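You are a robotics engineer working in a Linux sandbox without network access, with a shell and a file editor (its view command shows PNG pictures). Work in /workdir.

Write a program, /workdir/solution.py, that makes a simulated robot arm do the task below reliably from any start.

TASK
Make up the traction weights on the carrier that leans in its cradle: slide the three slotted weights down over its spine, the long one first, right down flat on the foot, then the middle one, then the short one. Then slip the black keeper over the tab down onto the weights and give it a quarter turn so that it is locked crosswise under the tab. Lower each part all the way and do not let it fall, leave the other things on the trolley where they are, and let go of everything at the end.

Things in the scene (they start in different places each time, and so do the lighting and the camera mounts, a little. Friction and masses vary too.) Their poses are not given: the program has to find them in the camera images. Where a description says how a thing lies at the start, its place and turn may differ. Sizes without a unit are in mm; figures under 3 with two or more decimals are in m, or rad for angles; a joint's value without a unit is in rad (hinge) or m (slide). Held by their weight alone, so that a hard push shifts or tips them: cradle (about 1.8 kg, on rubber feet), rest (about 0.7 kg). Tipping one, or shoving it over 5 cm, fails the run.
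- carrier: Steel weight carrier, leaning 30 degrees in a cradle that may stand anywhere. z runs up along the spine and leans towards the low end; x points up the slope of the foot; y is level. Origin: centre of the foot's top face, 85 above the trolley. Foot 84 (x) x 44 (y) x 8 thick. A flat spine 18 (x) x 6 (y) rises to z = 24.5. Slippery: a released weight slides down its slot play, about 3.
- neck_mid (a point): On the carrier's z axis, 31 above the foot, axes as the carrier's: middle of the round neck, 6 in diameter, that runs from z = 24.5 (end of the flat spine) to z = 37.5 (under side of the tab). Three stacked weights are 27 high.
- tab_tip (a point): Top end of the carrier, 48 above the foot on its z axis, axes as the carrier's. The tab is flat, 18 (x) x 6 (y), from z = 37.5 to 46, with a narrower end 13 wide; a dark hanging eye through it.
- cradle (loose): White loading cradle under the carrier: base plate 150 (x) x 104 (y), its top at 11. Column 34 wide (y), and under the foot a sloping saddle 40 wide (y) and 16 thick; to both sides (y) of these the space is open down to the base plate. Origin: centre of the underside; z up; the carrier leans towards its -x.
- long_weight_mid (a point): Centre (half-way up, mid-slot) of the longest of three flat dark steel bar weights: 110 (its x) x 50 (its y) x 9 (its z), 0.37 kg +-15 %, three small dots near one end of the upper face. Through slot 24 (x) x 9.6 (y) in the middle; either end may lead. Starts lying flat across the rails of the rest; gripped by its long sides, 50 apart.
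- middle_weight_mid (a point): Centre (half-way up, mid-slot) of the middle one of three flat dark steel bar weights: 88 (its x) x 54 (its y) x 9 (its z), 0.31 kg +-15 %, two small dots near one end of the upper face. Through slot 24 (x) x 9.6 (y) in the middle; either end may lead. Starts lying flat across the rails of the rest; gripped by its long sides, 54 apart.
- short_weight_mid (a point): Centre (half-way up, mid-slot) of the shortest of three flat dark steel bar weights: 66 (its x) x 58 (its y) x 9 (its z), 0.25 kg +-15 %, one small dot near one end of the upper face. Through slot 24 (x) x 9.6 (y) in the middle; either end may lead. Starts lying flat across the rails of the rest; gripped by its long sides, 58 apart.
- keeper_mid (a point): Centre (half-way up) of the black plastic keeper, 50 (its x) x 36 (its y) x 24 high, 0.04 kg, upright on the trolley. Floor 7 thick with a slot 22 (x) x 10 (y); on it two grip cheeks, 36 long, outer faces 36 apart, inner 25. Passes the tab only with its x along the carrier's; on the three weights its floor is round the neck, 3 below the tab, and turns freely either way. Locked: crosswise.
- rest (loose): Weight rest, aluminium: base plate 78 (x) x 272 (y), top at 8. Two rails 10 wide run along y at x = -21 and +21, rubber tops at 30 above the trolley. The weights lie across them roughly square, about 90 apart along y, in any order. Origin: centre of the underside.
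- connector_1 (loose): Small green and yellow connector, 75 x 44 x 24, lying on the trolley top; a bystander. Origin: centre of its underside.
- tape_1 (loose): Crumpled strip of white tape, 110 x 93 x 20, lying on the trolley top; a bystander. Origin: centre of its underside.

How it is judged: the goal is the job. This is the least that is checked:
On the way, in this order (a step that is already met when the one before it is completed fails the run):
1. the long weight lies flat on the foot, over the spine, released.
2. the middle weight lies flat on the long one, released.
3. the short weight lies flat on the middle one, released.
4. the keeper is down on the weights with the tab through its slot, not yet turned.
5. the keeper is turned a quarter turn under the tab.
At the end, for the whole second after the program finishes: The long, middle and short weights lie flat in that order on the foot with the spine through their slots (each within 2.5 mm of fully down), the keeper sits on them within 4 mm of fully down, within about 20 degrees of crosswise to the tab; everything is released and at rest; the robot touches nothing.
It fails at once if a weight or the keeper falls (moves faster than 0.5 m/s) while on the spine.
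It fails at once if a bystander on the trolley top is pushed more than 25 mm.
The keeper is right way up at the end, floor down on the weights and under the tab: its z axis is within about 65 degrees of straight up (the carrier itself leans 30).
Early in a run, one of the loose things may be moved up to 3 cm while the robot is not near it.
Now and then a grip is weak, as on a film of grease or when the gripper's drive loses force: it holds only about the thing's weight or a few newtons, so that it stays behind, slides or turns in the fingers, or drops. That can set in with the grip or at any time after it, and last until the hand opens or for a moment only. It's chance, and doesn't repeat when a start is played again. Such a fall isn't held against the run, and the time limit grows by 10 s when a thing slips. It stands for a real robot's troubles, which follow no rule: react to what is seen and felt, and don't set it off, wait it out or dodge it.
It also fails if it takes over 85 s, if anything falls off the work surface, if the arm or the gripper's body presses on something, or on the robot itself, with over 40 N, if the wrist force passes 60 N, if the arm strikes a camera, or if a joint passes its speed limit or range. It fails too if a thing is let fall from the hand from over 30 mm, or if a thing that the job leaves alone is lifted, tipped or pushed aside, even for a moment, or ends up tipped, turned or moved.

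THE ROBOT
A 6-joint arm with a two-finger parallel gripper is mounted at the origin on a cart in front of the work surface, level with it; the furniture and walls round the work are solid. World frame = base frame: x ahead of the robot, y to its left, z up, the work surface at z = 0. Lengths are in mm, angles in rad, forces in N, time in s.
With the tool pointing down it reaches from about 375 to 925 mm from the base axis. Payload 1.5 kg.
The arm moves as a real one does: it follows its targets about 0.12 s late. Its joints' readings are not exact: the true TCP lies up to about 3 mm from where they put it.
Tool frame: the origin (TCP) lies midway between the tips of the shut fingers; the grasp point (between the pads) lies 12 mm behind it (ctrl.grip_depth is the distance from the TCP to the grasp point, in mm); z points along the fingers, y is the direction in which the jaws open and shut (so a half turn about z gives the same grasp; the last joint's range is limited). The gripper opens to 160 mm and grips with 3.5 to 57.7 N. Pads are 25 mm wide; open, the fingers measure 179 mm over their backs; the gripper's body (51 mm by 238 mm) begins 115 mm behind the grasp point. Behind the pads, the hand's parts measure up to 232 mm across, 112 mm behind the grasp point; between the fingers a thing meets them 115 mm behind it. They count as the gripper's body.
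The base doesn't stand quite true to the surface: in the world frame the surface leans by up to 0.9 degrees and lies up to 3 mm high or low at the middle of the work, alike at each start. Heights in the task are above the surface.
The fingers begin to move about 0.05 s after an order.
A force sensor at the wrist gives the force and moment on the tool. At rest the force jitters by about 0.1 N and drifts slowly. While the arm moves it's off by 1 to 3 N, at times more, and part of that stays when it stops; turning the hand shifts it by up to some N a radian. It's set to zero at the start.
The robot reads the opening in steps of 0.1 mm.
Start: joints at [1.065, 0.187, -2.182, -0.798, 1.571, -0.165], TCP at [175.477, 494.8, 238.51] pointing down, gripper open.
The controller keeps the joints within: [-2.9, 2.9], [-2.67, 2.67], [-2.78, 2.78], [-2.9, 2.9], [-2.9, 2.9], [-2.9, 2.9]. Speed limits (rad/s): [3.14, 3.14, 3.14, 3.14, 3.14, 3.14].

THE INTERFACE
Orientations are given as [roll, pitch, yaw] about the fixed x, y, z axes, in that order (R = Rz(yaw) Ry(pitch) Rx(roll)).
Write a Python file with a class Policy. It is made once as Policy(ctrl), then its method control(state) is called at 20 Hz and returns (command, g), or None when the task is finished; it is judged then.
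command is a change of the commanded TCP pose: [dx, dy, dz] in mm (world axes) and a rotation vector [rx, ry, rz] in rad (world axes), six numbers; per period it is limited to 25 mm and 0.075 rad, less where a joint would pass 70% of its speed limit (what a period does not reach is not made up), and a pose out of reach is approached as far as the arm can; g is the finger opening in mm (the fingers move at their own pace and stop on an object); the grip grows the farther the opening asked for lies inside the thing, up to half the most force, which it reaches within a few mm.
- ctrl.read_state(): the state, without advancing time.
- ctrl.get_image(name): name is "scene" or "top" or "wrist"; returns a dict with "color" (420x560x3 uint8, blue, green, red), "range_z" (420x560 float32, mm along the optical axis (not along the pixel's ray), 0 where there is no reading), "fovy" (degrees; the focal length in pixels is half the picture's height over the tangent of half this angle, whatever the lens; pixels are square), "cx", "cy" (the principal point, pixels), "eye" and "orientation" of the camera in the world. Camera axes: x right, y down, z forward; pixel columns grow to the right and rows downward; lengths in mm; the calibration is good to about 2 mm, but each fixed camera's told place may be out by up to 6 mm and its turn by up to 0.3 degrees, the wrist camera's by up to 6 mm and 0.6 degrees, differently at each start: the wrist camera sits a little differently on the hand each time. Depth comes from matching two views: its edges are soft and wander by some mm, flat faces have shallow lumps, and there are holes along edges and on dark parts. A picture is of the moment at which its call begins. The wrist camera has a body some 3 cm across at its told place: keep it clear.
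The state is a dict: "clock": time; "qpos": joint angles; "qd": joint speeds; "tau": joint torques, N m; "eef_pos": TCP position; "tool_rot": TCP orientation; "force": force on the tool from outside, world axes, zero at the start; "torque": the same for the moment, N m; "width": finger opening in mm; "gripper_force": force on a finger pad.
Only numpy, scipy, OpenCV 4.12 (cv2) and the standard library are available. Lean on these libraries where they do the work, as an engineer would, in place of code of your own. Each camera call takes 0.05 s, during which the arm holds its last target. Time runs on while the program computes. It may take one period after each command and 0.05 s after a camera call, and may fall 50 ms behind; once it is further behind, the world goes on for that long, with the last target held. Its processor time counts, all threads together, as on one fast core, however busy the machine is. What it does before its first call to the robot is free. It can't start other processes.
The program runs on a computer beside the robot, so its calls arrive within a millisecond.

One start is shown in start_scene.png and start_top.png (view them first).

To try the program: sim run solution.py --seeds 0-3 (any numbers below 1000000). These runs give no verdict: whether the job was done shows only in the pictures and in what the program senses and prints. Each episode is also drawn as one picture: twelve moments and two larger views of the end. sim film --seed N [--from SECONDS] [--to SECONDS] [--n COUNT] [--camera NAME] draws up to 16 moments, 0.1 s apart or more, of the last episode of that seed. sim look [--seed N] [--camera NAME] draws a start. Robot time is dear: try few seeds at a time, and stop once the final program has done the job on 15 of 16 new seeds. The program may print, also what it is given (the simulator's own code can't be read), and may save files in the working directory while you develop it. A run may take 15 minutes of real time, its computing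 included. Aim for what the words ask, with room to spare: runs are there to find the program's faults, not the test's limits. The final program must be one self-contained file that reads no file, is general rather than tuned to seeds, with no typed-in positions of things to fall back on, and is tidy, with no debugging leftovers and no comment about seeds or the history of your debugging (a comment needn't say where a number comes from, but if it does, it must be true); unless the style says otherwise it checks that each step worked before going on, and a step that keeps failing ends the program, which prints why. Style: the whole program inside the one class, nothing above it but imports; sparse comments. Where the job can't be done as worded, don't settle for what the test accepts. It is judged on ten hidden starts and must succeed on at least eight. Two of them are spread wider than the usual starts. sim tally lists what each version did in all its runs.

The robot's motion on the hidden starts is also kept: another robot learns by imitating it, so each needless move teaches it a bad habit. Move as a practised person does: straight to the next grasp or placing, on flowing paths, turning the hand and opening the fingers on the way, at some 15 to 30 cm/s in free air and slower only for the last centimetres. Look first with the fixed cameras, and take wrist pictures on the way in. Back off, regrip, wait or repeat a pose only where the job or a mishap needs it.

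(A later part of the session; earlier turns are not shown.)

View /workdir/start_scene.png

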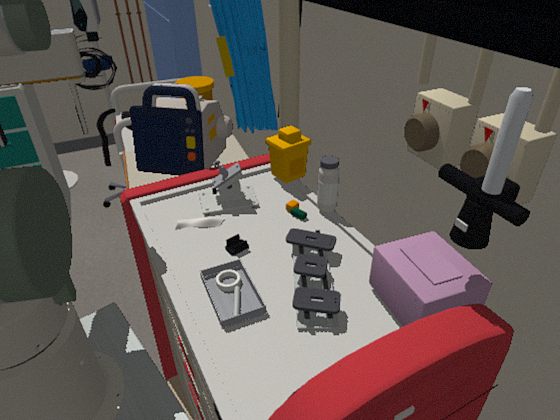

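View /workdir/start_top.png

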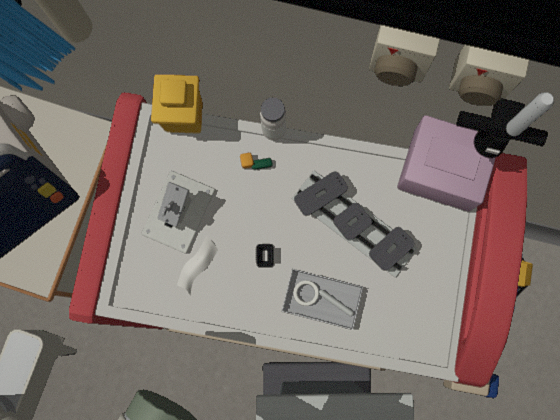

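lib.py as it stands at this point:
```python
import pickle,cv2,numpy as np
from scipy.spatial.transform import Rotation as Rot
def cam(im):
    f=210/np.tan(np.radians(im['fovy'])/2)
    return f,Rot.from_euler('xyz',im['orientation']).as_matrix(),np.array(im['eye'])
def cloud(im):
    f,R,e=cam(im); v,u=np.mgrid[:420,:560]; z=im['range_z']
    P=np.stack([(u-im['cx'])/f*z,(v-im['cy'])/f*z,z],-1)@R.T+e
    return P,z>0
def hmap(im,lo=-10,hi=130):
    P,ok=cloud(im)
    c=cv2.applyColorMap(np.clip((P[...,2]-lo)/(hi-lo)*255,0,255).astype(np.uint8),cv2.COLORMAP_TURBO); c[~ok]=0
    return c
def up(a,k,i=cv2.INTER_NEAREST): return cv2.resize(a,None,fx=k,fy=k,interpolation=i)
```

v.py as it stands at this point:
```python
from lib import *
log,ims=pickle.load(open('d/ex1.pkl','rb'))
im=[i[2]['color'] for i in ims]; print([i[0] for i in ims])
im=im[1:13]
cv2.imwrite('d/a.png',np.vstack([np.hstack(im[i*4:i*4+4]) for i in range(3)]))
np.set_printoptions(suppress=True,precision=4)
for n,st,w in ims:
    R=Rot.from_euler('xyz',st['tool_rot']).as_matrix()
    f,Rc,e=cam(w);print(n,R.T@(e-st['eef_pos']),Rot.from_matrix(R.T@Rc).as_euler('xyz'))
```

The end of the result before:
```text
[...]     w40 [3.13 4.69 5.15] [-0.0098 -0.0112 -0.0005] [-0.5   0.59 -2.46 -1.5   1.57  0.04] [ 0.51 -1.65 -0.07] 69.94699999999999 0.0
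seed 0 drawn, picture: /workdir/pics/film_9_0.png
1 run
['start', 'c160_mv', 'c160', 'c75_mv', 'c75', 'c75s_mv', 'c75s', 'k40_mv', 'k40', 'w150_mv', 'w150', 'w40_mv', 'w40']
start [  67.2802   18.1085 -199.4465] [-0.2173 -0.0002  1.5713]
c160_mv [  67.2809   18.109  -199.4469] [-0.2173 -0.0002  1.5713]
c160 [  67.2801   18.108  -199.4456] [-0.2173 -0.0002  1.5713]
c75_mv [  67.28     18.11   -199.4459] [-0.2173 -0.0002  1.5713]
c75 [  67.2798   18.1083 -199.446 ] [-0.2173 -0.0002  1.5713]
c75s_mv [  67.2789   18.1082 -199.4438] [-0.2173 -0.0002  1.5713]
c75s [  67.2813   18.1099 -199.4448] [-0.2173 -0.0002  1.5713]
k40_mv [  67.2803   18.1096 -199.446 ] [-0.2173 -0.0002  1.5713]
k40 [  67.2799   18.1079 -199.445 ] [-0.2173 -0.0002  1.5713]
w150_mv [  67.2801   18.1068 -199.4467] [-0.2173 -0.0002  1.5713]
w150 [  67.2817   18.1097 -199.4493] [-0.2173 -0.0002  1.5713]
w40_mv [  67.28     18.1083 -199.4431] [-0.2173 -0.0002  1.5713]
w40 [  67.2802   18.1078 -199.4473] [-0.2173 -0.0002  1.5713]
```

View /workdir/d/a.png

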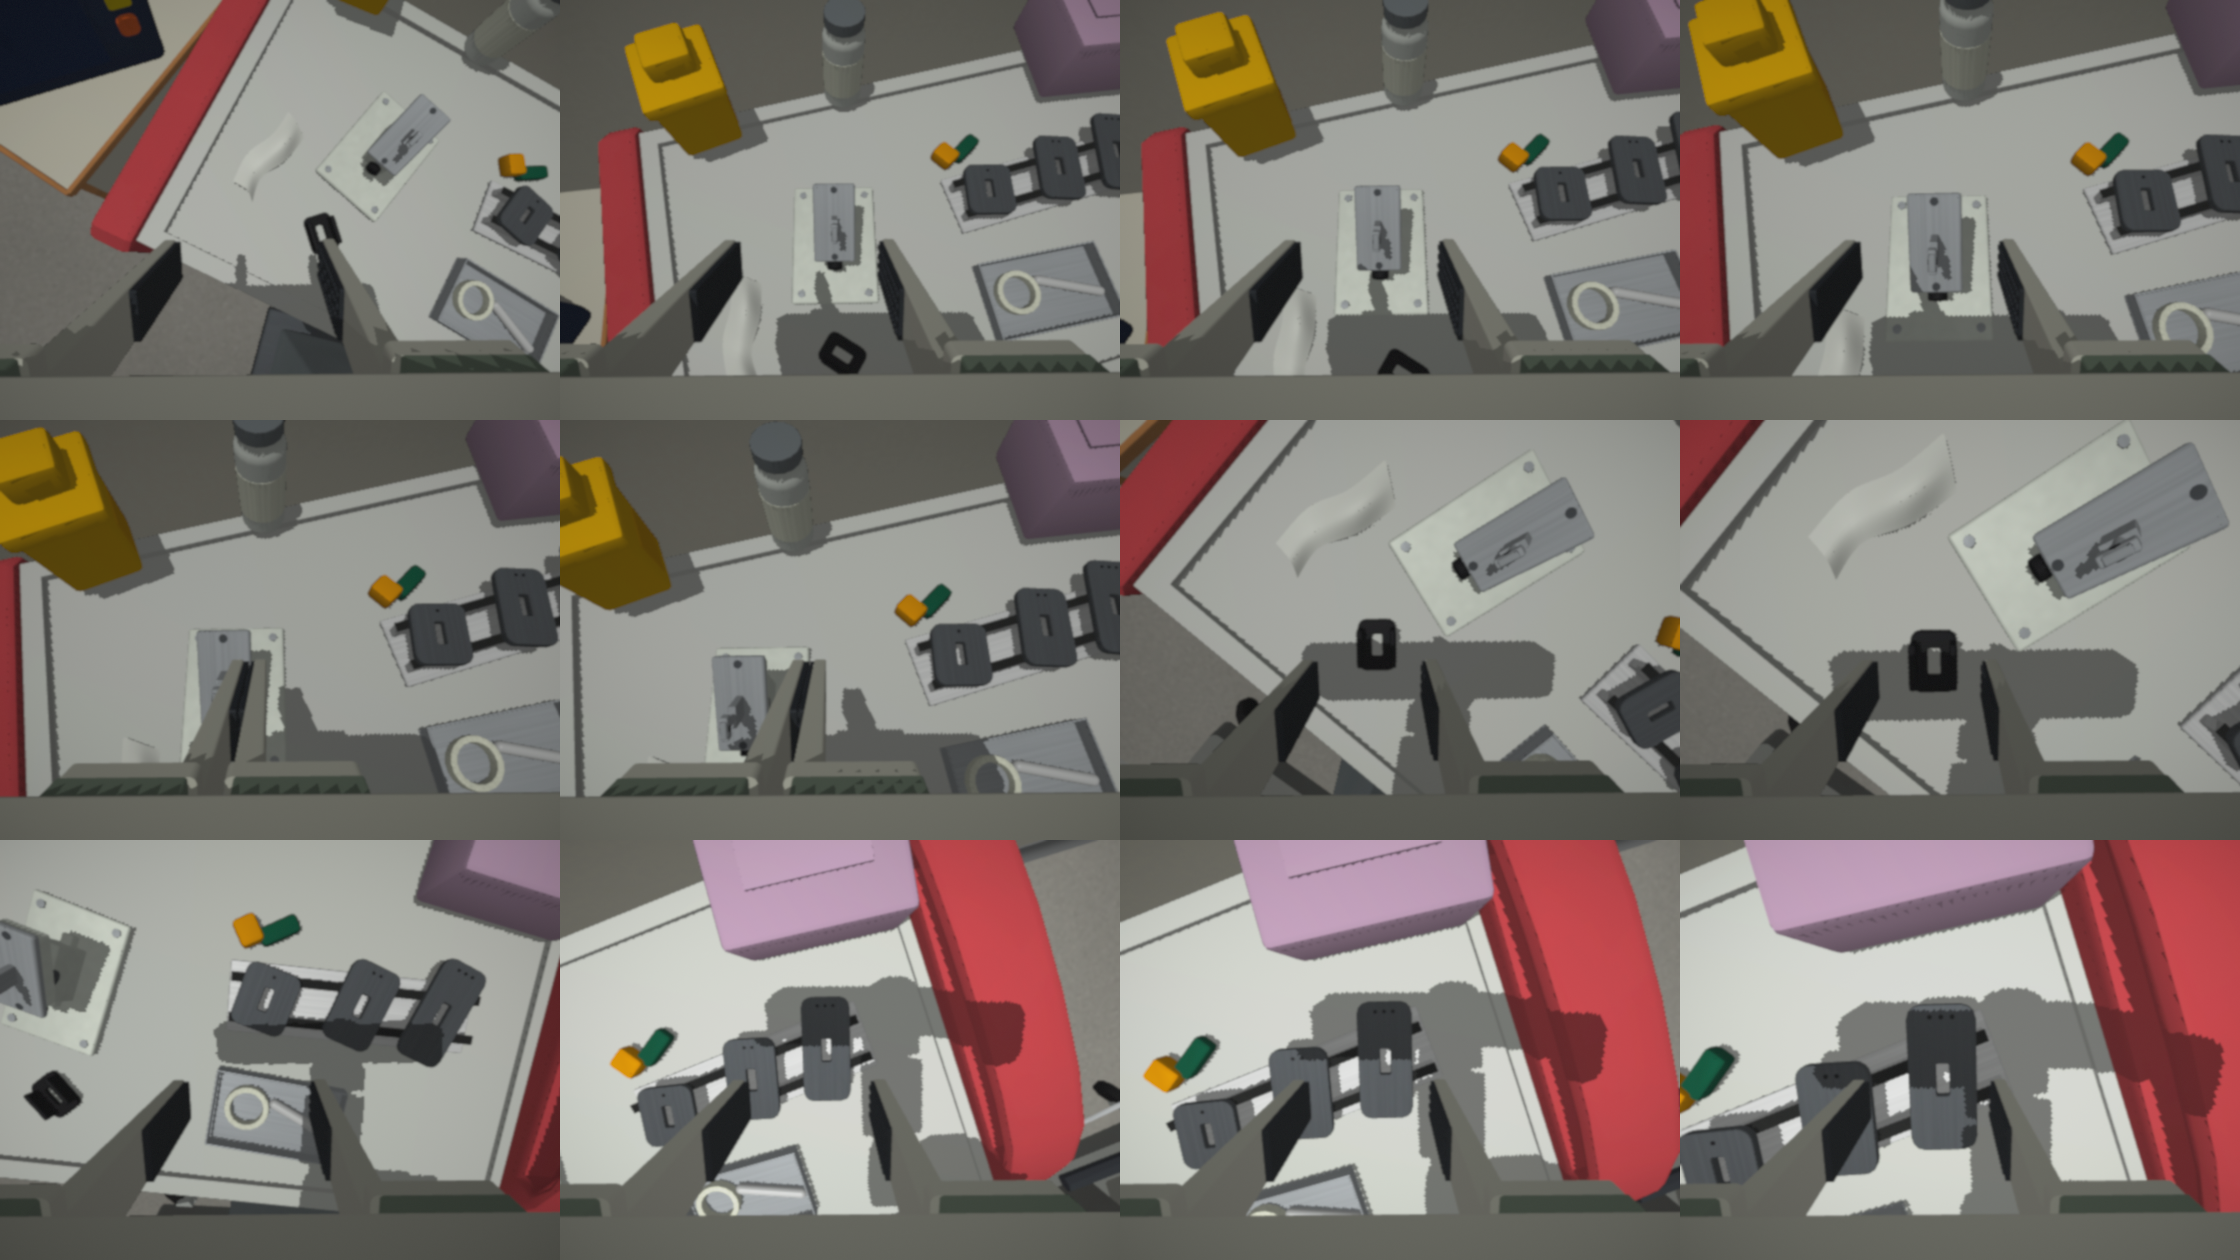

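```bash
cd /workdir; cat > v.py <<'E'
from lib import *
log,ims=pickle.load(open('d/ex1.pkl','rb'))
I={i[0]:i[2] for i in ims}
def z(n,u,v,lo,hi):
    w=I[n];s=np.s_[v-70:v+70,u-70:u+70]
    d=cv2.applyColorMap(np.clip((w['range_z']-lo)/(hi-lo)*255,0,255).astype(np.uint8),cv2.COLORMAP_TURBO)
    return np.vstack([up(cv2.convertScaleAbs(w['color'][s],alpha=1.4),4,cv2.INTER_CUBIC),up(d[s],4)])
cv2.imwrite('d/a.png',np.hstack([z('c75',255,250,220,320),z('k40',255,240,220,290),z('w40',262,235,220,290),z('k40',445,110,150,250)]))
w=I['c75s'];cv2.imwrite('d/b.png',np.vstack([np.hstack([up(cv2.convertScaleAbs(I[n]['color'][220:400,100:400],alpha=1.8),3,cv2.INTER_CUBIC),up(cv2.applyColorMap(np.clip((I[n]['range_z']-100)/(130)*255,0,255).astype(np.uint8),cv2.COLORMAP_TURBO)[220:400,100:400],3)]) for n in('c75s','c75')]))
E
python3 v.py
```

View /workdir/d/a.png

View /workdir/d/b.png

View /workdir/pics/film_9_0.png

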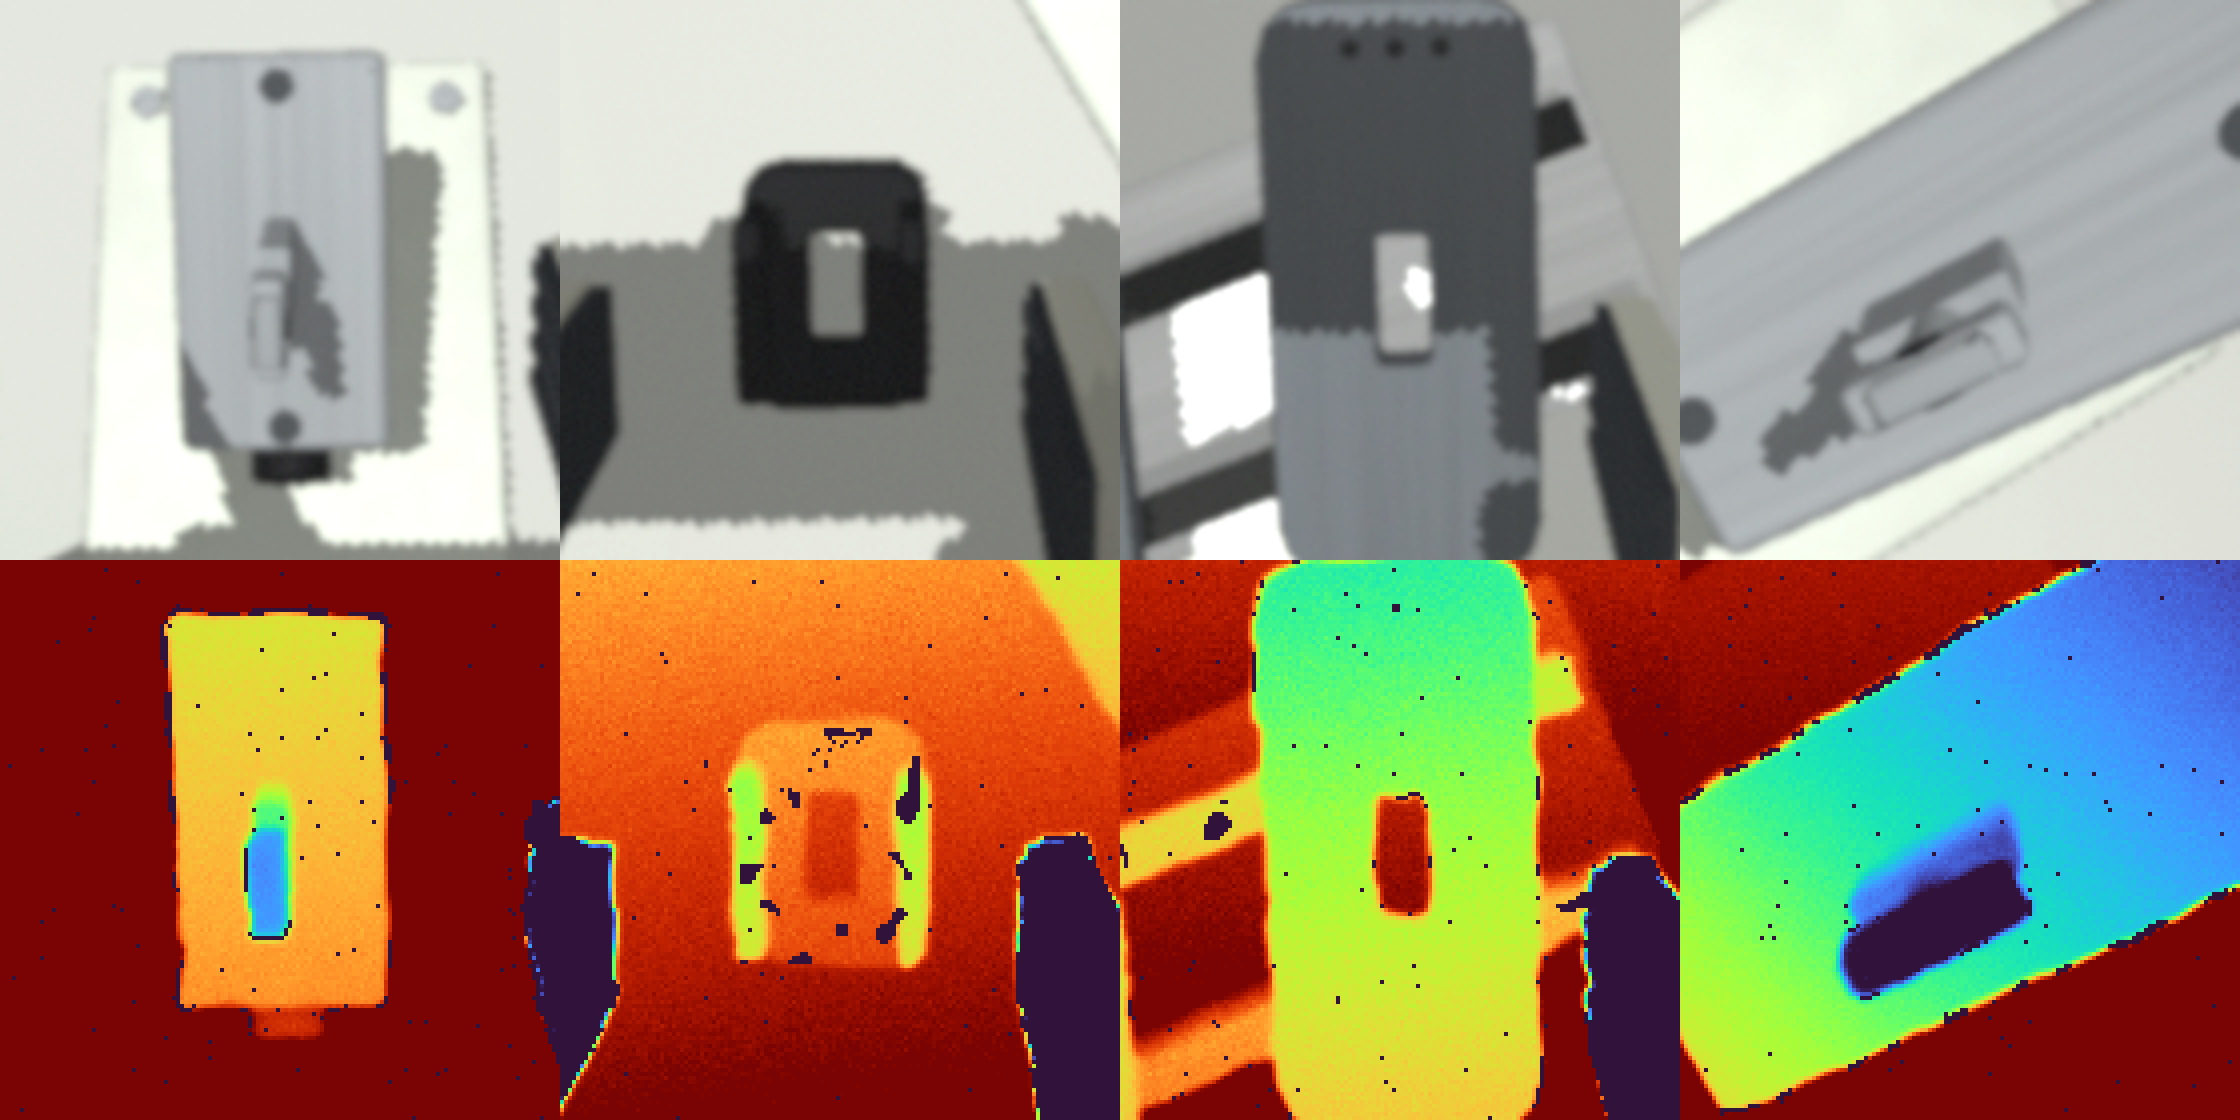

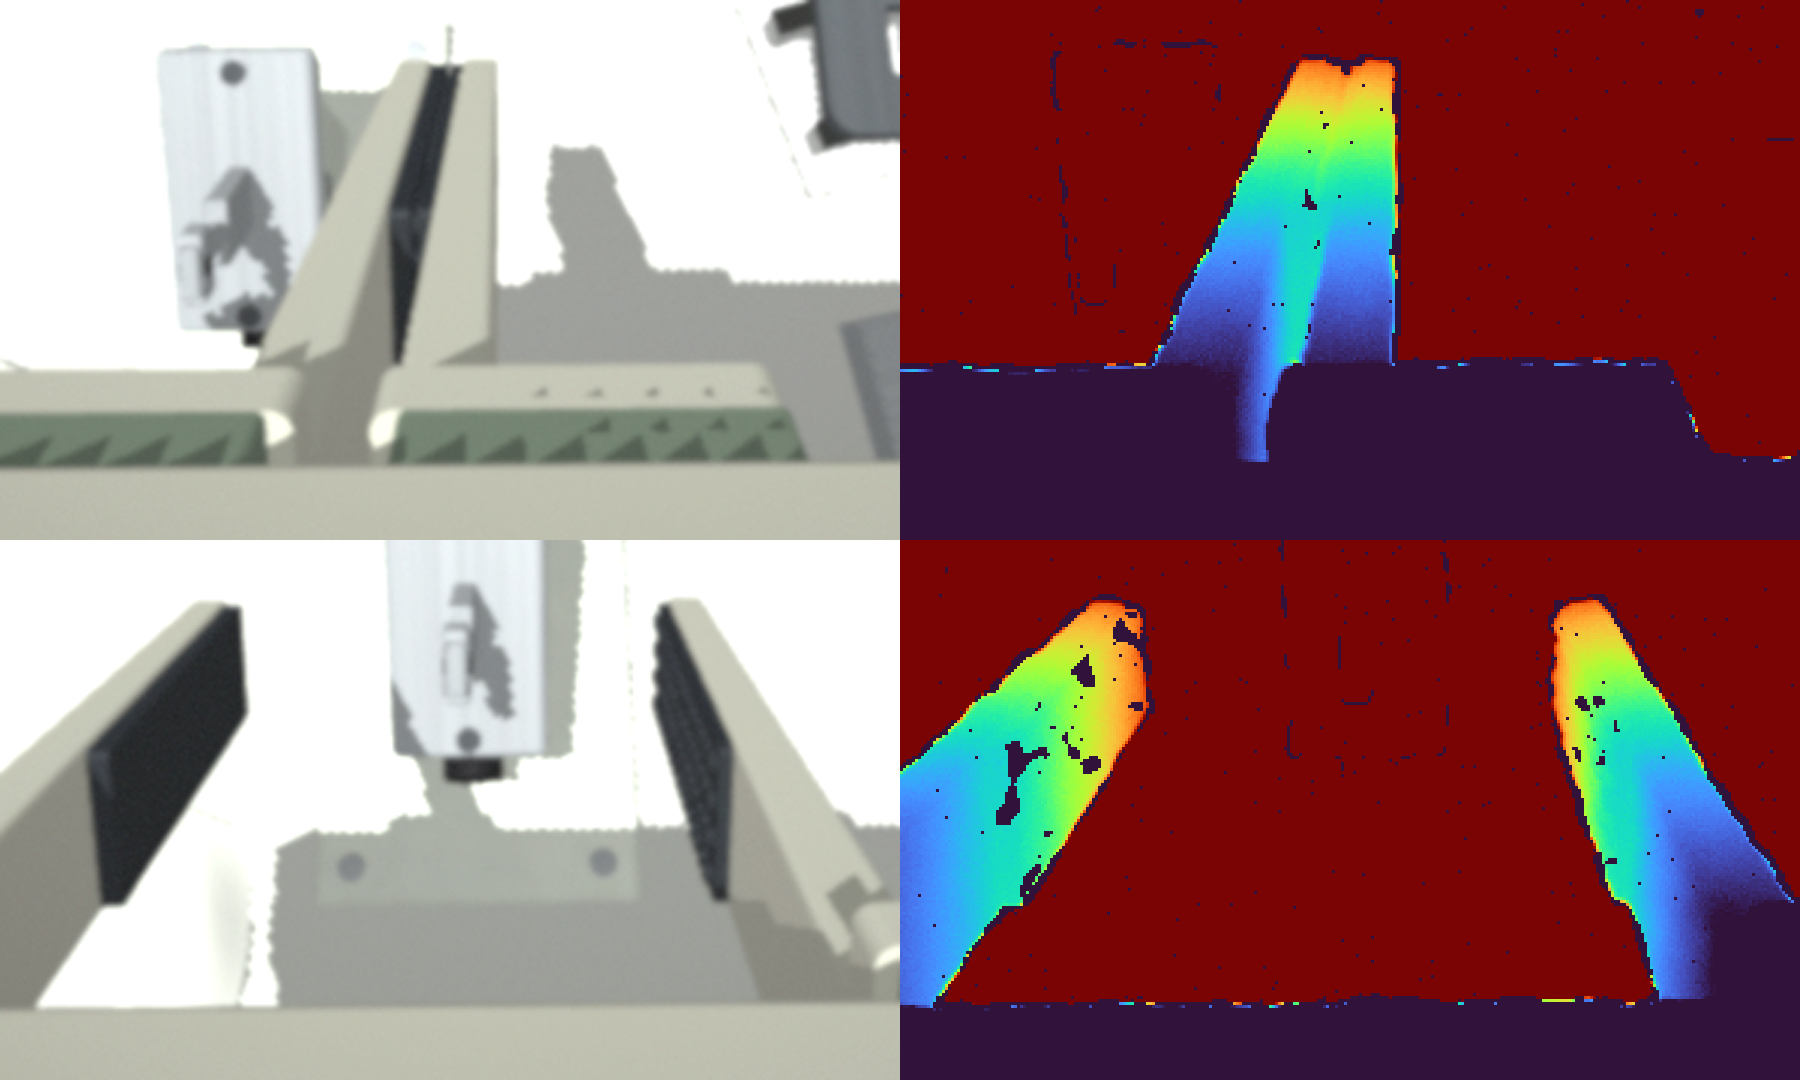

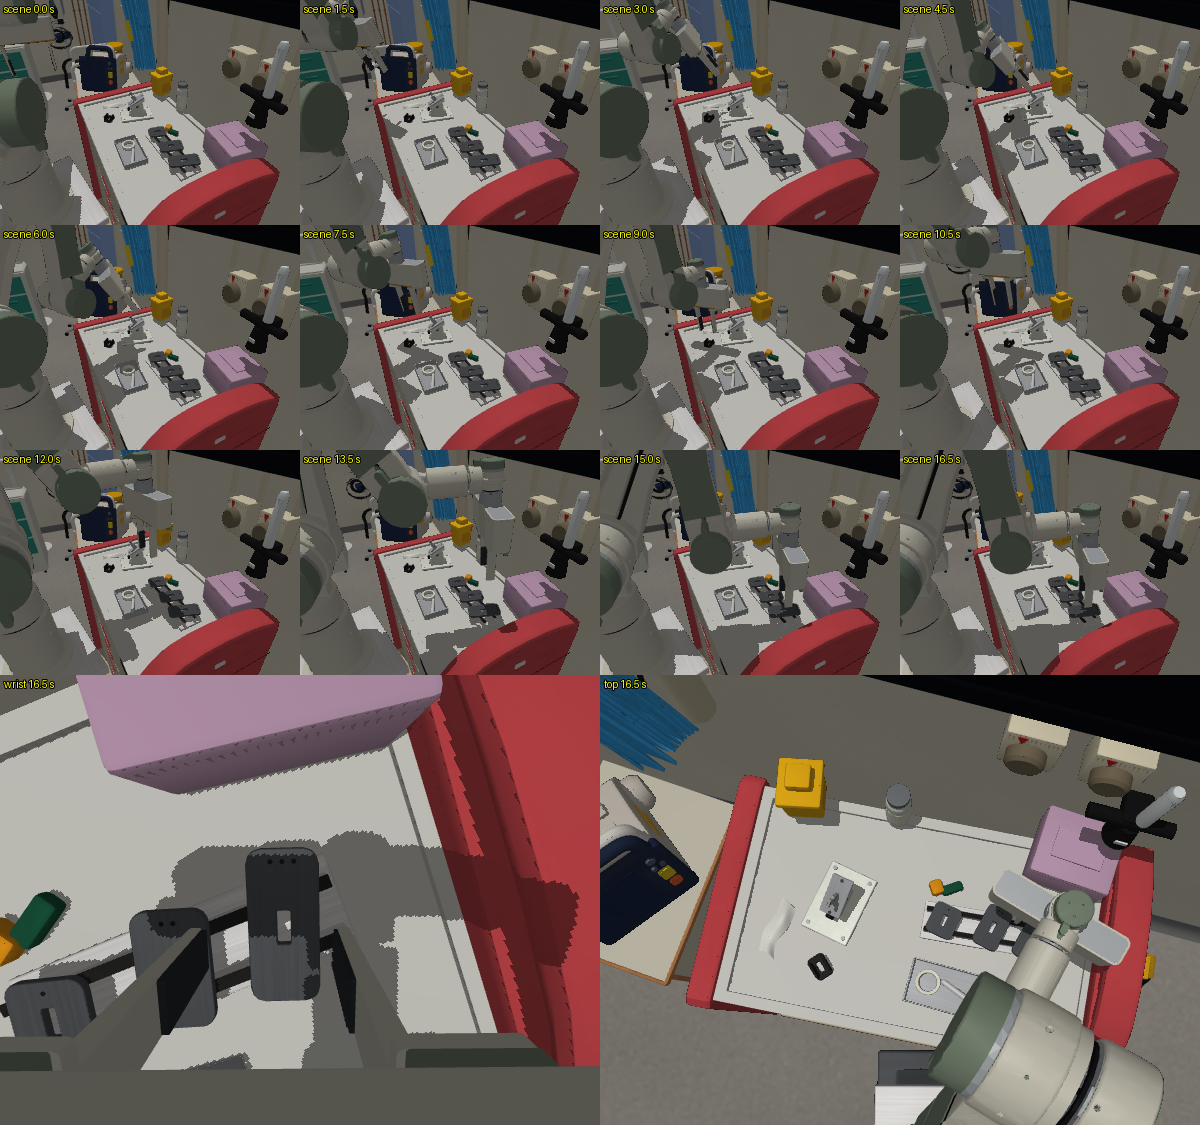

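```bash
cd /workdir; cat > kin.py <<'E'
from lib import *
from scipy.optimize import least_squares
np.set_printoptions(suppress=True,precision=3,linewidth=150)
log,ims=pickle.load(open('d/ex1.pkl','rb'))
Q=np.array([l[0]['qpos'] for l in log]);P=np.array([l[0]['eef_pos'] for l in log]);Rs=Rot.from_euler('xyz',[l[0]['tool_rot'] for l in log])
import itertools
def rots(q,s):
    q=np.atleast_2d(q)*s
    R1=Rot.from_euler('z',q[:,0]);R2=R1*Rot.from_euler('y',q[:,1]);R3=R2*Rot.from_euler('y',q[:,2]);R4=R3*Rot.from_euler('y',q[:,3]);R5=R4*Rot.from_euler('z',q[:,4])
    return R1,R2,R3,R4,R5,R5*Rot.from_euler('y',q[:,5])
best=min((( (rots(Q,np.array(s))[5].inv()*Rs)*(rots(Q[0],np.array(s))[5].inv()*Rs[0]).inv()).magnitude().max(),s) for s in itertools.product([1,-1],repeat=6))
s=np.array(best[1]);R0=(rots(Q,s)[5].inv()*Rs).mean()
def fk(q,a):
    R=rots(q,s)
    j2=np.array([0,0,a[0]])+R[0].apply([a[6],0,0]);j3=j2+R[1].apply([0,0,a[1]]);j4=j3+R[2].apply([0,0,a[2]]);j5=j4+R[3].apply([0,a[3],a[4]])
    return j5+R[4].apply([0,a[5],0]),R[5]*R0,(j3,j4,j5)
r=least_squares(lambda a:(fk(Q,a)[0]-P).ravel(),[200,400,400,0,100,300,0]);a=r.x
def down(yaw,tilt=0): return Rot.from_euler('z',yaw)*Rot.from_euler('y',-tilt)*Rot.from_euler('x',np.pi)
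def ik(p,R,q0):
    def e(q):
        x,Rr,_=fk(q,a);return np.r_[x[0]-p,200*(Rr*R.inv()).as_rotvec()[0]]
    r=least_squares(e,q0);return r.x,r.cost
if __name__=='__main__':
    print(best,R0.as_matrix(),a,abs(r.fun).max())
    for x,y in[(472,152),(440,150),(420,120),(430,300),(520,228),(650,330)]:
      for yaw in(-25,0,25):
        R=down(np.radians(yaw),np.pi/6)
        for h in (0,80):
          q,c=ik(np.array([x,y,90])-R.as_matrix()[:,2]*h,R,[.5,.69,-2.43,-1.88,1.14,.89]);print(x,y,yaw,h,q,round(c,2),*fk(q,a)[2][1:])
    for p in([360,320,8],[340,190,8],[340,190,150],[400,-170,30]):
        q,c=ik(np.array(p),down(0),[.5,.69,-2.43,-1.5,1.5,0]);print(p,q,*fk(q,a)[2][1:])
E
python3 kin.py
```

```text
(np.float64(1.3253105708780711e-15), (1, 1, -1, 1, 1, -1)) [[ 0. -1.  0.]
 [ 0.  0. -1.]
 [ 1.  0.  0.]] [ 339.56  420.47  333.94   86.33  206.47 -275.17    0.  ] 2.5011104298755527e-12
472 152 -25 0 [ 0.33   1.073 -2.58  -2.477  1.217  0.695] 0.0 [[194.912  66.726 248.997]] [[347.306 210.146 328.304]]
472 152 -25 80 [ 0.404  0.785 -2.707 -2.288  1.189  0.769] 0.0 [[167.889  71.864 323.399]] [[311.053 227.051 397.586]]
472 152 0 0 [ 0.189  1.235 -2.624 -2.804  1.477  0.164] 0.0 [[174.272  33.403 226.463]] [[334.415 152.    328.304]]
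472 152 0 80 [ 0.213  1.081 -2.824 -2.849  1.465  0.185] 0.0 [[136.912  29.61  296.116]] [[294.415 152.    397.586]]
472 152 25 0 [ 0.022  1.252 -2.66  -2.827  1.774 -0.364] 0.0 [[166.661   3.601 231.843]] [[347.306  93.854 328.304]]
472 152 25 80 [-0.03   1.134 -2.881 -2.92   1.798 -0.411] 0.0 [[125.013  -3.786 302.962]] [[311.053  76.949 397.586]]
440 150 -25 0 [ 0.353  1.146 -2.663 -2.624  1.208  0.718] 0.0 [[165.675  61.028 250.525]] [[315.306 208.146 328.304]]
440 150 -25 80 [ 0.435  0.844 -2.797 -2.426  1.178  0.8  ] 0.0 [[139.989  65.132 325.685]] [[279.053 225.051 397.586]]
440 150 0 0 [ 0.202  1.35  -2.701 -2.995  1.47   0.175] 0.0 [[143.656  29.395 226.653]] [[302.415 150.    328.304]]
440 150 0 80 [ 0.23   1.3   -2.928 -3.169  1.457  0.2  ] 0.0 [[106.813  24.969 296.404]] [[262.415 150.    397.586]]
440 150 25 0 [ 0.017  1.391 -2.742 -3.048  1.776 -0.368] 0.0 [[134.218   2.346 231.981]] [[315.306  91.854 328.304]]
440 150 25 80 [-0.041  2.39  -3.269 -4.563  1.803 -0.421] 0.0 [[ 91.946  -3.774 303.372]] [[279.053  74.949 397.586]]
420 120 -25 0 [ 0.29   1.289 -2.743 -2.868  1.232  0.656] 0.0 [[138.32   41.247 246.469]] [[295.306 178.146 328.304]]
420 120 -25 80 [ 0.376  1.046 -2.911 -2.765  1.199  0.74 ] 0.0 [[112.254  44.303 321.377]] [[259.053 195.051 397.586]]
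420 120 0 0 [ 0.117  1.516 -2.774 -3.239  1.513  0.101] 0.0 [[114.563  13.419 225.596]] [[282.415 120.    328.304]]
420 120 0 80 [ 0.135  2.306 -3.198 -4.453  1.504  0.117] 0.0 [[ 76.431  10.367 295.056]] [[242.415 120.    397.586]]
420 120 25 0 [-0.084  1.56  -2.822 -3.276  1.822 -0.46 ] 0.0 [[104.137  -8.738 235.817]] [[295.306  61.854 328.304]]
420 120 25 80 [-0.117  2.003 -3.142 -4.027  1.816 -0.492] 113.7 [[ 78.028  -9.192 303.304]] [[272.472  54.828 393.725]]
430 300 -25 0 [ 0.68   0.886 -2.446 -2.009  1.105  1.058] 0.0 [[204.032 165.125 277.617]] [[305.306 358.146 328.304]]
430 300 -25 80 [ 0.76   0.592 -2.499 -1.728  1.087  1.145] 0.0 [[182.168 173.267 354.962]] [[269.053 375.051 397.586]]
430 300 0 0 [ 0.591  1.076 -2.519 -2.471  1.289  0.526] 0.0 [[185.861 124.618 239.028]] [[292.415 300.    328.304]]
430 300 0 80 [ 0.649  0.823 -2.665 -2.349  1.264  0.582] 0.0 [[155.201 117.816 311.323]] [[252.415 300.    397.586]]
430 300 25 0 [ 0.446  1.175 -2.561 -2.688  1.566  0.009] 0.0 [[181.295  86.782 225.073]] [[305.306 241.854 328.304]]
430 300 25 80 [ 0.448  0.998 -2.757 -2.708  1.565  0.01 ] 0.0 [[145.227  69.729 294.356]] [[269.053 224.949 397.586]]
520 228 -25 0 [ 0.449  0.942 -2.361 -2.082  1.173  0.814] 0.0 [[258.038 124.239 257.407]] [[395.306 286.146 328.304]]
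520 228 -25 80 [ 0.516  0.682 -2.457 -1.891  1.151  0.883] 0.0 [[231.383 131.324 332.066]] [[359.053 303.051 397.586]]
520 228 0 0 [ 0.342  1.062 -2.421 -2.41   1.402  0.299] 0.0 [[240.558  85.769 229.664]] [[382.415 228.    328.304]]
520 228 0 80 [ 0.376  0.838 -2.583 -2.343  1.386  0.329] 0.0 [[204.925  80.904 299.903]] [[342.415 228.    397.586]]
520 228 25 0 [ 0.204  1.089 -2.456 -2.486  1.686 -0.202] 0.0 [[236.497  48.878 227.174]] [[395.306 169.854 328.304]]
520 228 25 80 [ 0.18   0.882 -2.641 -2.461  1.698 -0.224] 0.0 [[197.114  35.798 296.919]] [[359.053 152.949 397.586]]
650 330 -25 0 [ 0.504  0.967 -1.852 -1.576  1.155  0.87 ] 0.0 [[395.812 218.187 261.761]] [[525.306 388.146 328.304]]
650 330 -25 80 [ 0.555  0.776 -1.94  -1.452  1.139  0.924] 0.0 [[367.281 227.894 335.379]] [[489.053 405.051 397.586]]
650 330 0 0 [ 0.43   1.018 -1.935 -1.865  1.361  0.378] 0.0 [[382.227 175.311 232.361]] [[512.415 330.    328.304]]
650 330 0 80 [ 0.459  0.818 -2.083 -1.808  1.347  0.405] 0.0 [[346.331 171.316 302.692]] [[472.415 330.    397.586]]
650 330 25 0 [ 0.331  1.029 -1.975 -1.954  1.623 -0.091] 0.0 [[384.038 132.007 225.499]] [[525.306 271.854 328.304]]
650 330 25 80 [ 0.323  0.828 -2.145 -1.923  1.627 -0.098] 0.0 [[346.676 116.184 294.846]] [[489.053 254.949 397.586]]
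[360, 320, 8] [ 0.546  0.863 -2.435 -1.727  1.571  0.546] [[228.457 138.95  283.17 ]] [[360.   320.   283.17]]
[340, 190, 8] [ 0.286  1.012 -2.71  -2.152  1.571  0.286] [[166.284  48.913 283.17 ]] [[340.   190.   283.17]]
[340, 190, 150] [ 0.286  0.225 -2.676 -1.33   1.571  0.286] [[166.284  48.913 425.17 ]] [[340.   190.   425.17]]
[400, -170, 30] [-0.602  0.816 -2.588 -1.834  1.571 -0.602] [[ 180.931 -124.268  305.17 ]] [[ 400.   -170.    305.17]]
```

```bash
cd /workdir; cat > v.py <<'E'
from lib import *
np.set_printoptions(suppress=True,precision=2,linewidth=150)
log,ims=pickle.load(open('d/ex1.pkl','rb'))
can=np.full((1000,1800,3),255,np.uint8)
for n,st,w in ims:
    if n not in('start','c75','c75s'):continue
    R=Rot.from_euler('xyz',st['tool_rot']).as_matrix()
    P,ok=cloud(w);Q=(P[ok]-st['eef_pos'])@R;C=w['color'][ok]
    k=(Q[:,2]<10)&(Q[:,2]>-150);Q=Q[k];C=C[k]
    u=(Q[:,1]*5+650).astype(int);v=(Q[:,2]*5+850).astype(int);k=(u>0)&(u<1300);can[v[k],u[k]]=C[k]
    u=(Q[:,0]*5+1550).astype(int);k=(u>1300)&(u<1800);can[v[k],u[k]]=C[k]
for z in range(-150,20,10): cv2.line(can,(0,z*5+850),(1800,z*5+850),(255,200,200));cv2.putText(can,str(z),(0,z*5+850),0,.5,(0,0,255))
for y in range(-120,121,10): cv2.line(can,(y*5+650,0),(y*5+650,1000),(255,200,200));cv2.putText(can,str(y),(y*5+650,20),0,.4,(0,0,255))
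for y in range(-40,41,10): cv2.line(can,(y*5+1550,0),(y*5+1550,1000),(255,200,200));cv2.putText(can,str(y),(y*5+1550,20),0,.4,(0,0,255))
cv2.imwrite('d/a.png',can)
d=pickle.load(open('d/seed0.pkl','rb'))
Hm=np.zeros((500,600))
for c in('top','scene'):
    im=dict(d[c]);im['range_z']=cv2.medianBlur(im['range_z'],3)
    P,ok=cloud(im);Q=P[ok];r=((1000-Q[:,0])/2).astype(int);cc=((600-Q[:,1])/2).astype(int);k=(r>=0)&(r<500)&(cc>=0)&(cc<600)
    np.maximum.at(Hm,(r[k],cc[k]),Q[k,2])
c=up(cv2.applyColorMap(np.clip(cv2.dilate(Hm,np.ones((2,2)))/400*255,0,255).astype(np.uint8),cv2.COLORMAP_TURBO),2)
for x in range(0,1001,100): cv2.line(c,(0,1000-x),(1200,1000-x),(255,255,255));cv2.putText(c,str(x),(0,1000-x),0,.5,(255,255,255))
for y in range(-600,601,100): cv2.line(c,(600-y,0),(600-y,1000),(255,255,255));cv2.putText(c,str(y),(600-y,15),0,.5,(255,255,255))
cv2.imwrite('d/b.png',c)
for x in range(260,600,40): print(x,[int(Hm[(1000-x)//2-2:(1000-x)//2+2,(600-y)//2-2:(600-y)//2+2].max()) for y in range(-220,-380,-15)])
# lag
t=np.array([l[0]['clock'] for l in log]);P=np.array([l[0]['eef_pos'] for l in log]);C=np.array([l[1] for l in log])+[2.92,5.06,4.79]
for i in range(58,92):print(round(t[i],2),C[i],P[i]-C[i],log[i][0]['force'],log[i][0]['width'])
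print([round(l[0]['width'],1) for l in log[:20]])
E
python3 v.py
```

View /workdir/d/a.png

View /workdir/d/b.png

```text
260 [11, 35, 69, 86, 91, 93, 93, 93, 0, 0, 0]
300 [17, 1, 13, 98, 103, 104, 106, 106, 103, 0, 0]
340 [17, 45, 3, 24, 113, 115, 113, 113, 112, 0, 0]
380 [13, 36, 0, 5, 112, 116, 114, 115, 115, 112, 0]
420 [10, 0, 2, 0, 98, 115, 117, 117, 117, 114, 1]
460 [0, 12, 35, 1, 7, 105, 113, 114, 116, 113, 109]
500 [1, 3, 2, 3, 73, 92, 109, 108, 108, 107, 104]
540 [105, 110, 112, 113, 113, 108, 96, 103, 101, 101, 100]
580 [111, 112, 114, 117, 112, 109, 108, 89, 89, 89, 87]
3.05 [453.83 265.82 232.18] [-0.14  0.2   0.06] [ 0.86 -1.45  0.34] 80.00399999999999
3.1 [453.83 265.82 232.18] [-0.08  0.12  0.04] [ 0.96 -1.31  0.39] 80.00399999999999
3.15 [453.88 265.8  232.09] [-0.1   0.1   0.11] [ 0.95 -1.51  0.08] 80.00399999999999
3.25 [454.16 265.67 231.55] [-0.35  0.18  0.64] [ 0.94 -1.57  0.46] 80.00399999999999
3.3 [454.85 265.34 230.22] [-1.02  0.51  1.97] [ 0.85 -1.48  0.3 ] 80.00399999999999
3.35 [456.06 264.77 227.92] [-2.07  1.11  4.29] [ 0.67 -1.61  0.73] 80.00399999999999
3.4 [457.81 263.94 224.56] [-3.34  1.93  7.48] [ 0.32 -1.49  0.96] 80.00399999999999
3.45 [460.09 262.85 220.18] [-4.69  2.83 11.12] [ 0.17 -1.32  1.38] 80.00399999999999
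3.5 [462.86 261.54 214.87] [-6.07  3.82 14.64] [ 0.48 -0.96  1.09] 80.00399999999999
3.55 [466.02 260.04 208.81] [-7.39  4.73 17.67] [ 0.48 -1.54  0.95] 80.00399999999999
3.6 [469.45 258.41 202.23] [-8.54  5.36 20.01] [ 0.1  -1.39  0.51] 80.00399999999999
3.65 [473.03 256.71 195.37] [-9.49  5.76 21.6 ] [ 0.19 -1.16  0.88] 80.00399999999999
3.7 [476.61 255.02 188.52] [-10.26   5.81  22.22] [ 0.61 -1.57  1.22] 80.00399999999999
3.75 [480.04 253.39 181.94] [-10.7    5.6   21.79] [ 0.47 -1.41  0.27] 80.00399999999999
3.85 [483.2  251.89 175.88] [-8.18  2.92 13.2 ] [ 2.52 -2.17 -1.72] 80.00399999999999
3.9 [485.97 250.58 170.57] [-9.38  3.45 14.55] [-0.34 -2.18 -0.52] 80.00399999999999
3.95 [488.25 249.49 166.19] [-8.04  4.46 16.2 ] [ 0.52 -0.2   2.3 ] 80.00399999999999
4.0 [490.   248.66 162.83] [-6.67  3.42 14.09] [ 0.42 -1.55  0.57] 80.00399999999999
4.05 [491.21 248.09 160.53] [-5.48  2.72 10.35] [ 0.99 -1.23  0.05] 80.00399999999999
4.1 [491.9  247.76 159.2 ] [-4.03  1.59  6.45] [ 1.12 -2.06 -0.14] 80.00399999999999
4.15 [492.18 247.63 158.65] [-2.57  0.61  2.92] [ 1.14 -1.64 -0.33] 80.00399999999999
4.2 [492.23 247.6  158.57] [-1.44 -0.02  0.34] [ 1.19 -1.7  -0.06] 80.00399999999999
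4.25 [492.23 247.6  158.57] [-0.63 -0.33 -0.83] [ 1.27 -1.83  0.12] 80.00399999999999
4.3 [492.23 247.6  158.57] [-0.17 -0.31 -0.91] [ 1.12 -1.65  0.11] 80.00399999999999
4.35 [492.23 247.6  158.57] [ 0.09 -0.08 -0.37] [ 0.63 -1.85  0.19] 80.00399999999999
4.4 [492.23 247.6  158.57] [0.26 0.14 0.01] [ 0.44 -1.28  0.65] 80.00399999999999
4.45 [492.23 247.6  158.57] [0.23 0.02 0.01] [ 0.67 -1.65 -0.  ] 80.00399999999999
4.5 [492.23 247.6  158.57] [0.33 0.16 0.27] [ 0.85 -1.49  0.56] 80.00399999999999
4.55 [492.23 247.6  158.57] [0.34 0.19 0.38] [ 0.75 -1.42  0.64] 80.00399999999999
4.6 [492.23 247.6  158.57] [0.35 0.15 0.39] [ 0.81 -1.53  0.41] 80.00399999999999
4.65 [492.23 247.6  158.57] [0.37 0.2  0.45] [ 0.72 -1.43  0.53] 80.00399999999999
4.7 [492.23 247.6  158.57] [0.35 0.18 0.43] [ 0.51 -1.47  0.53] 80.00399999999999
4.75 [492.23 247.52 158.59] [0.37 0.25 0.42] [ 0.67 -1.79  0.7 ] 80.00399999999999
4.85 [492.23 247.   158.74] [0.35 0.8  0.26] [ 0.65 -1.76  0.4 ] 80.00399999999999
[160.0, 160.0, 155.6, 147.5, 138.0, 128.0, 118.0, 107.9, 97.7, 87.8, 82.7, 80.9, 80.3, 80.1, 80.0, 80.0, 80.0, 80.0, 80.0, 80.0]
```

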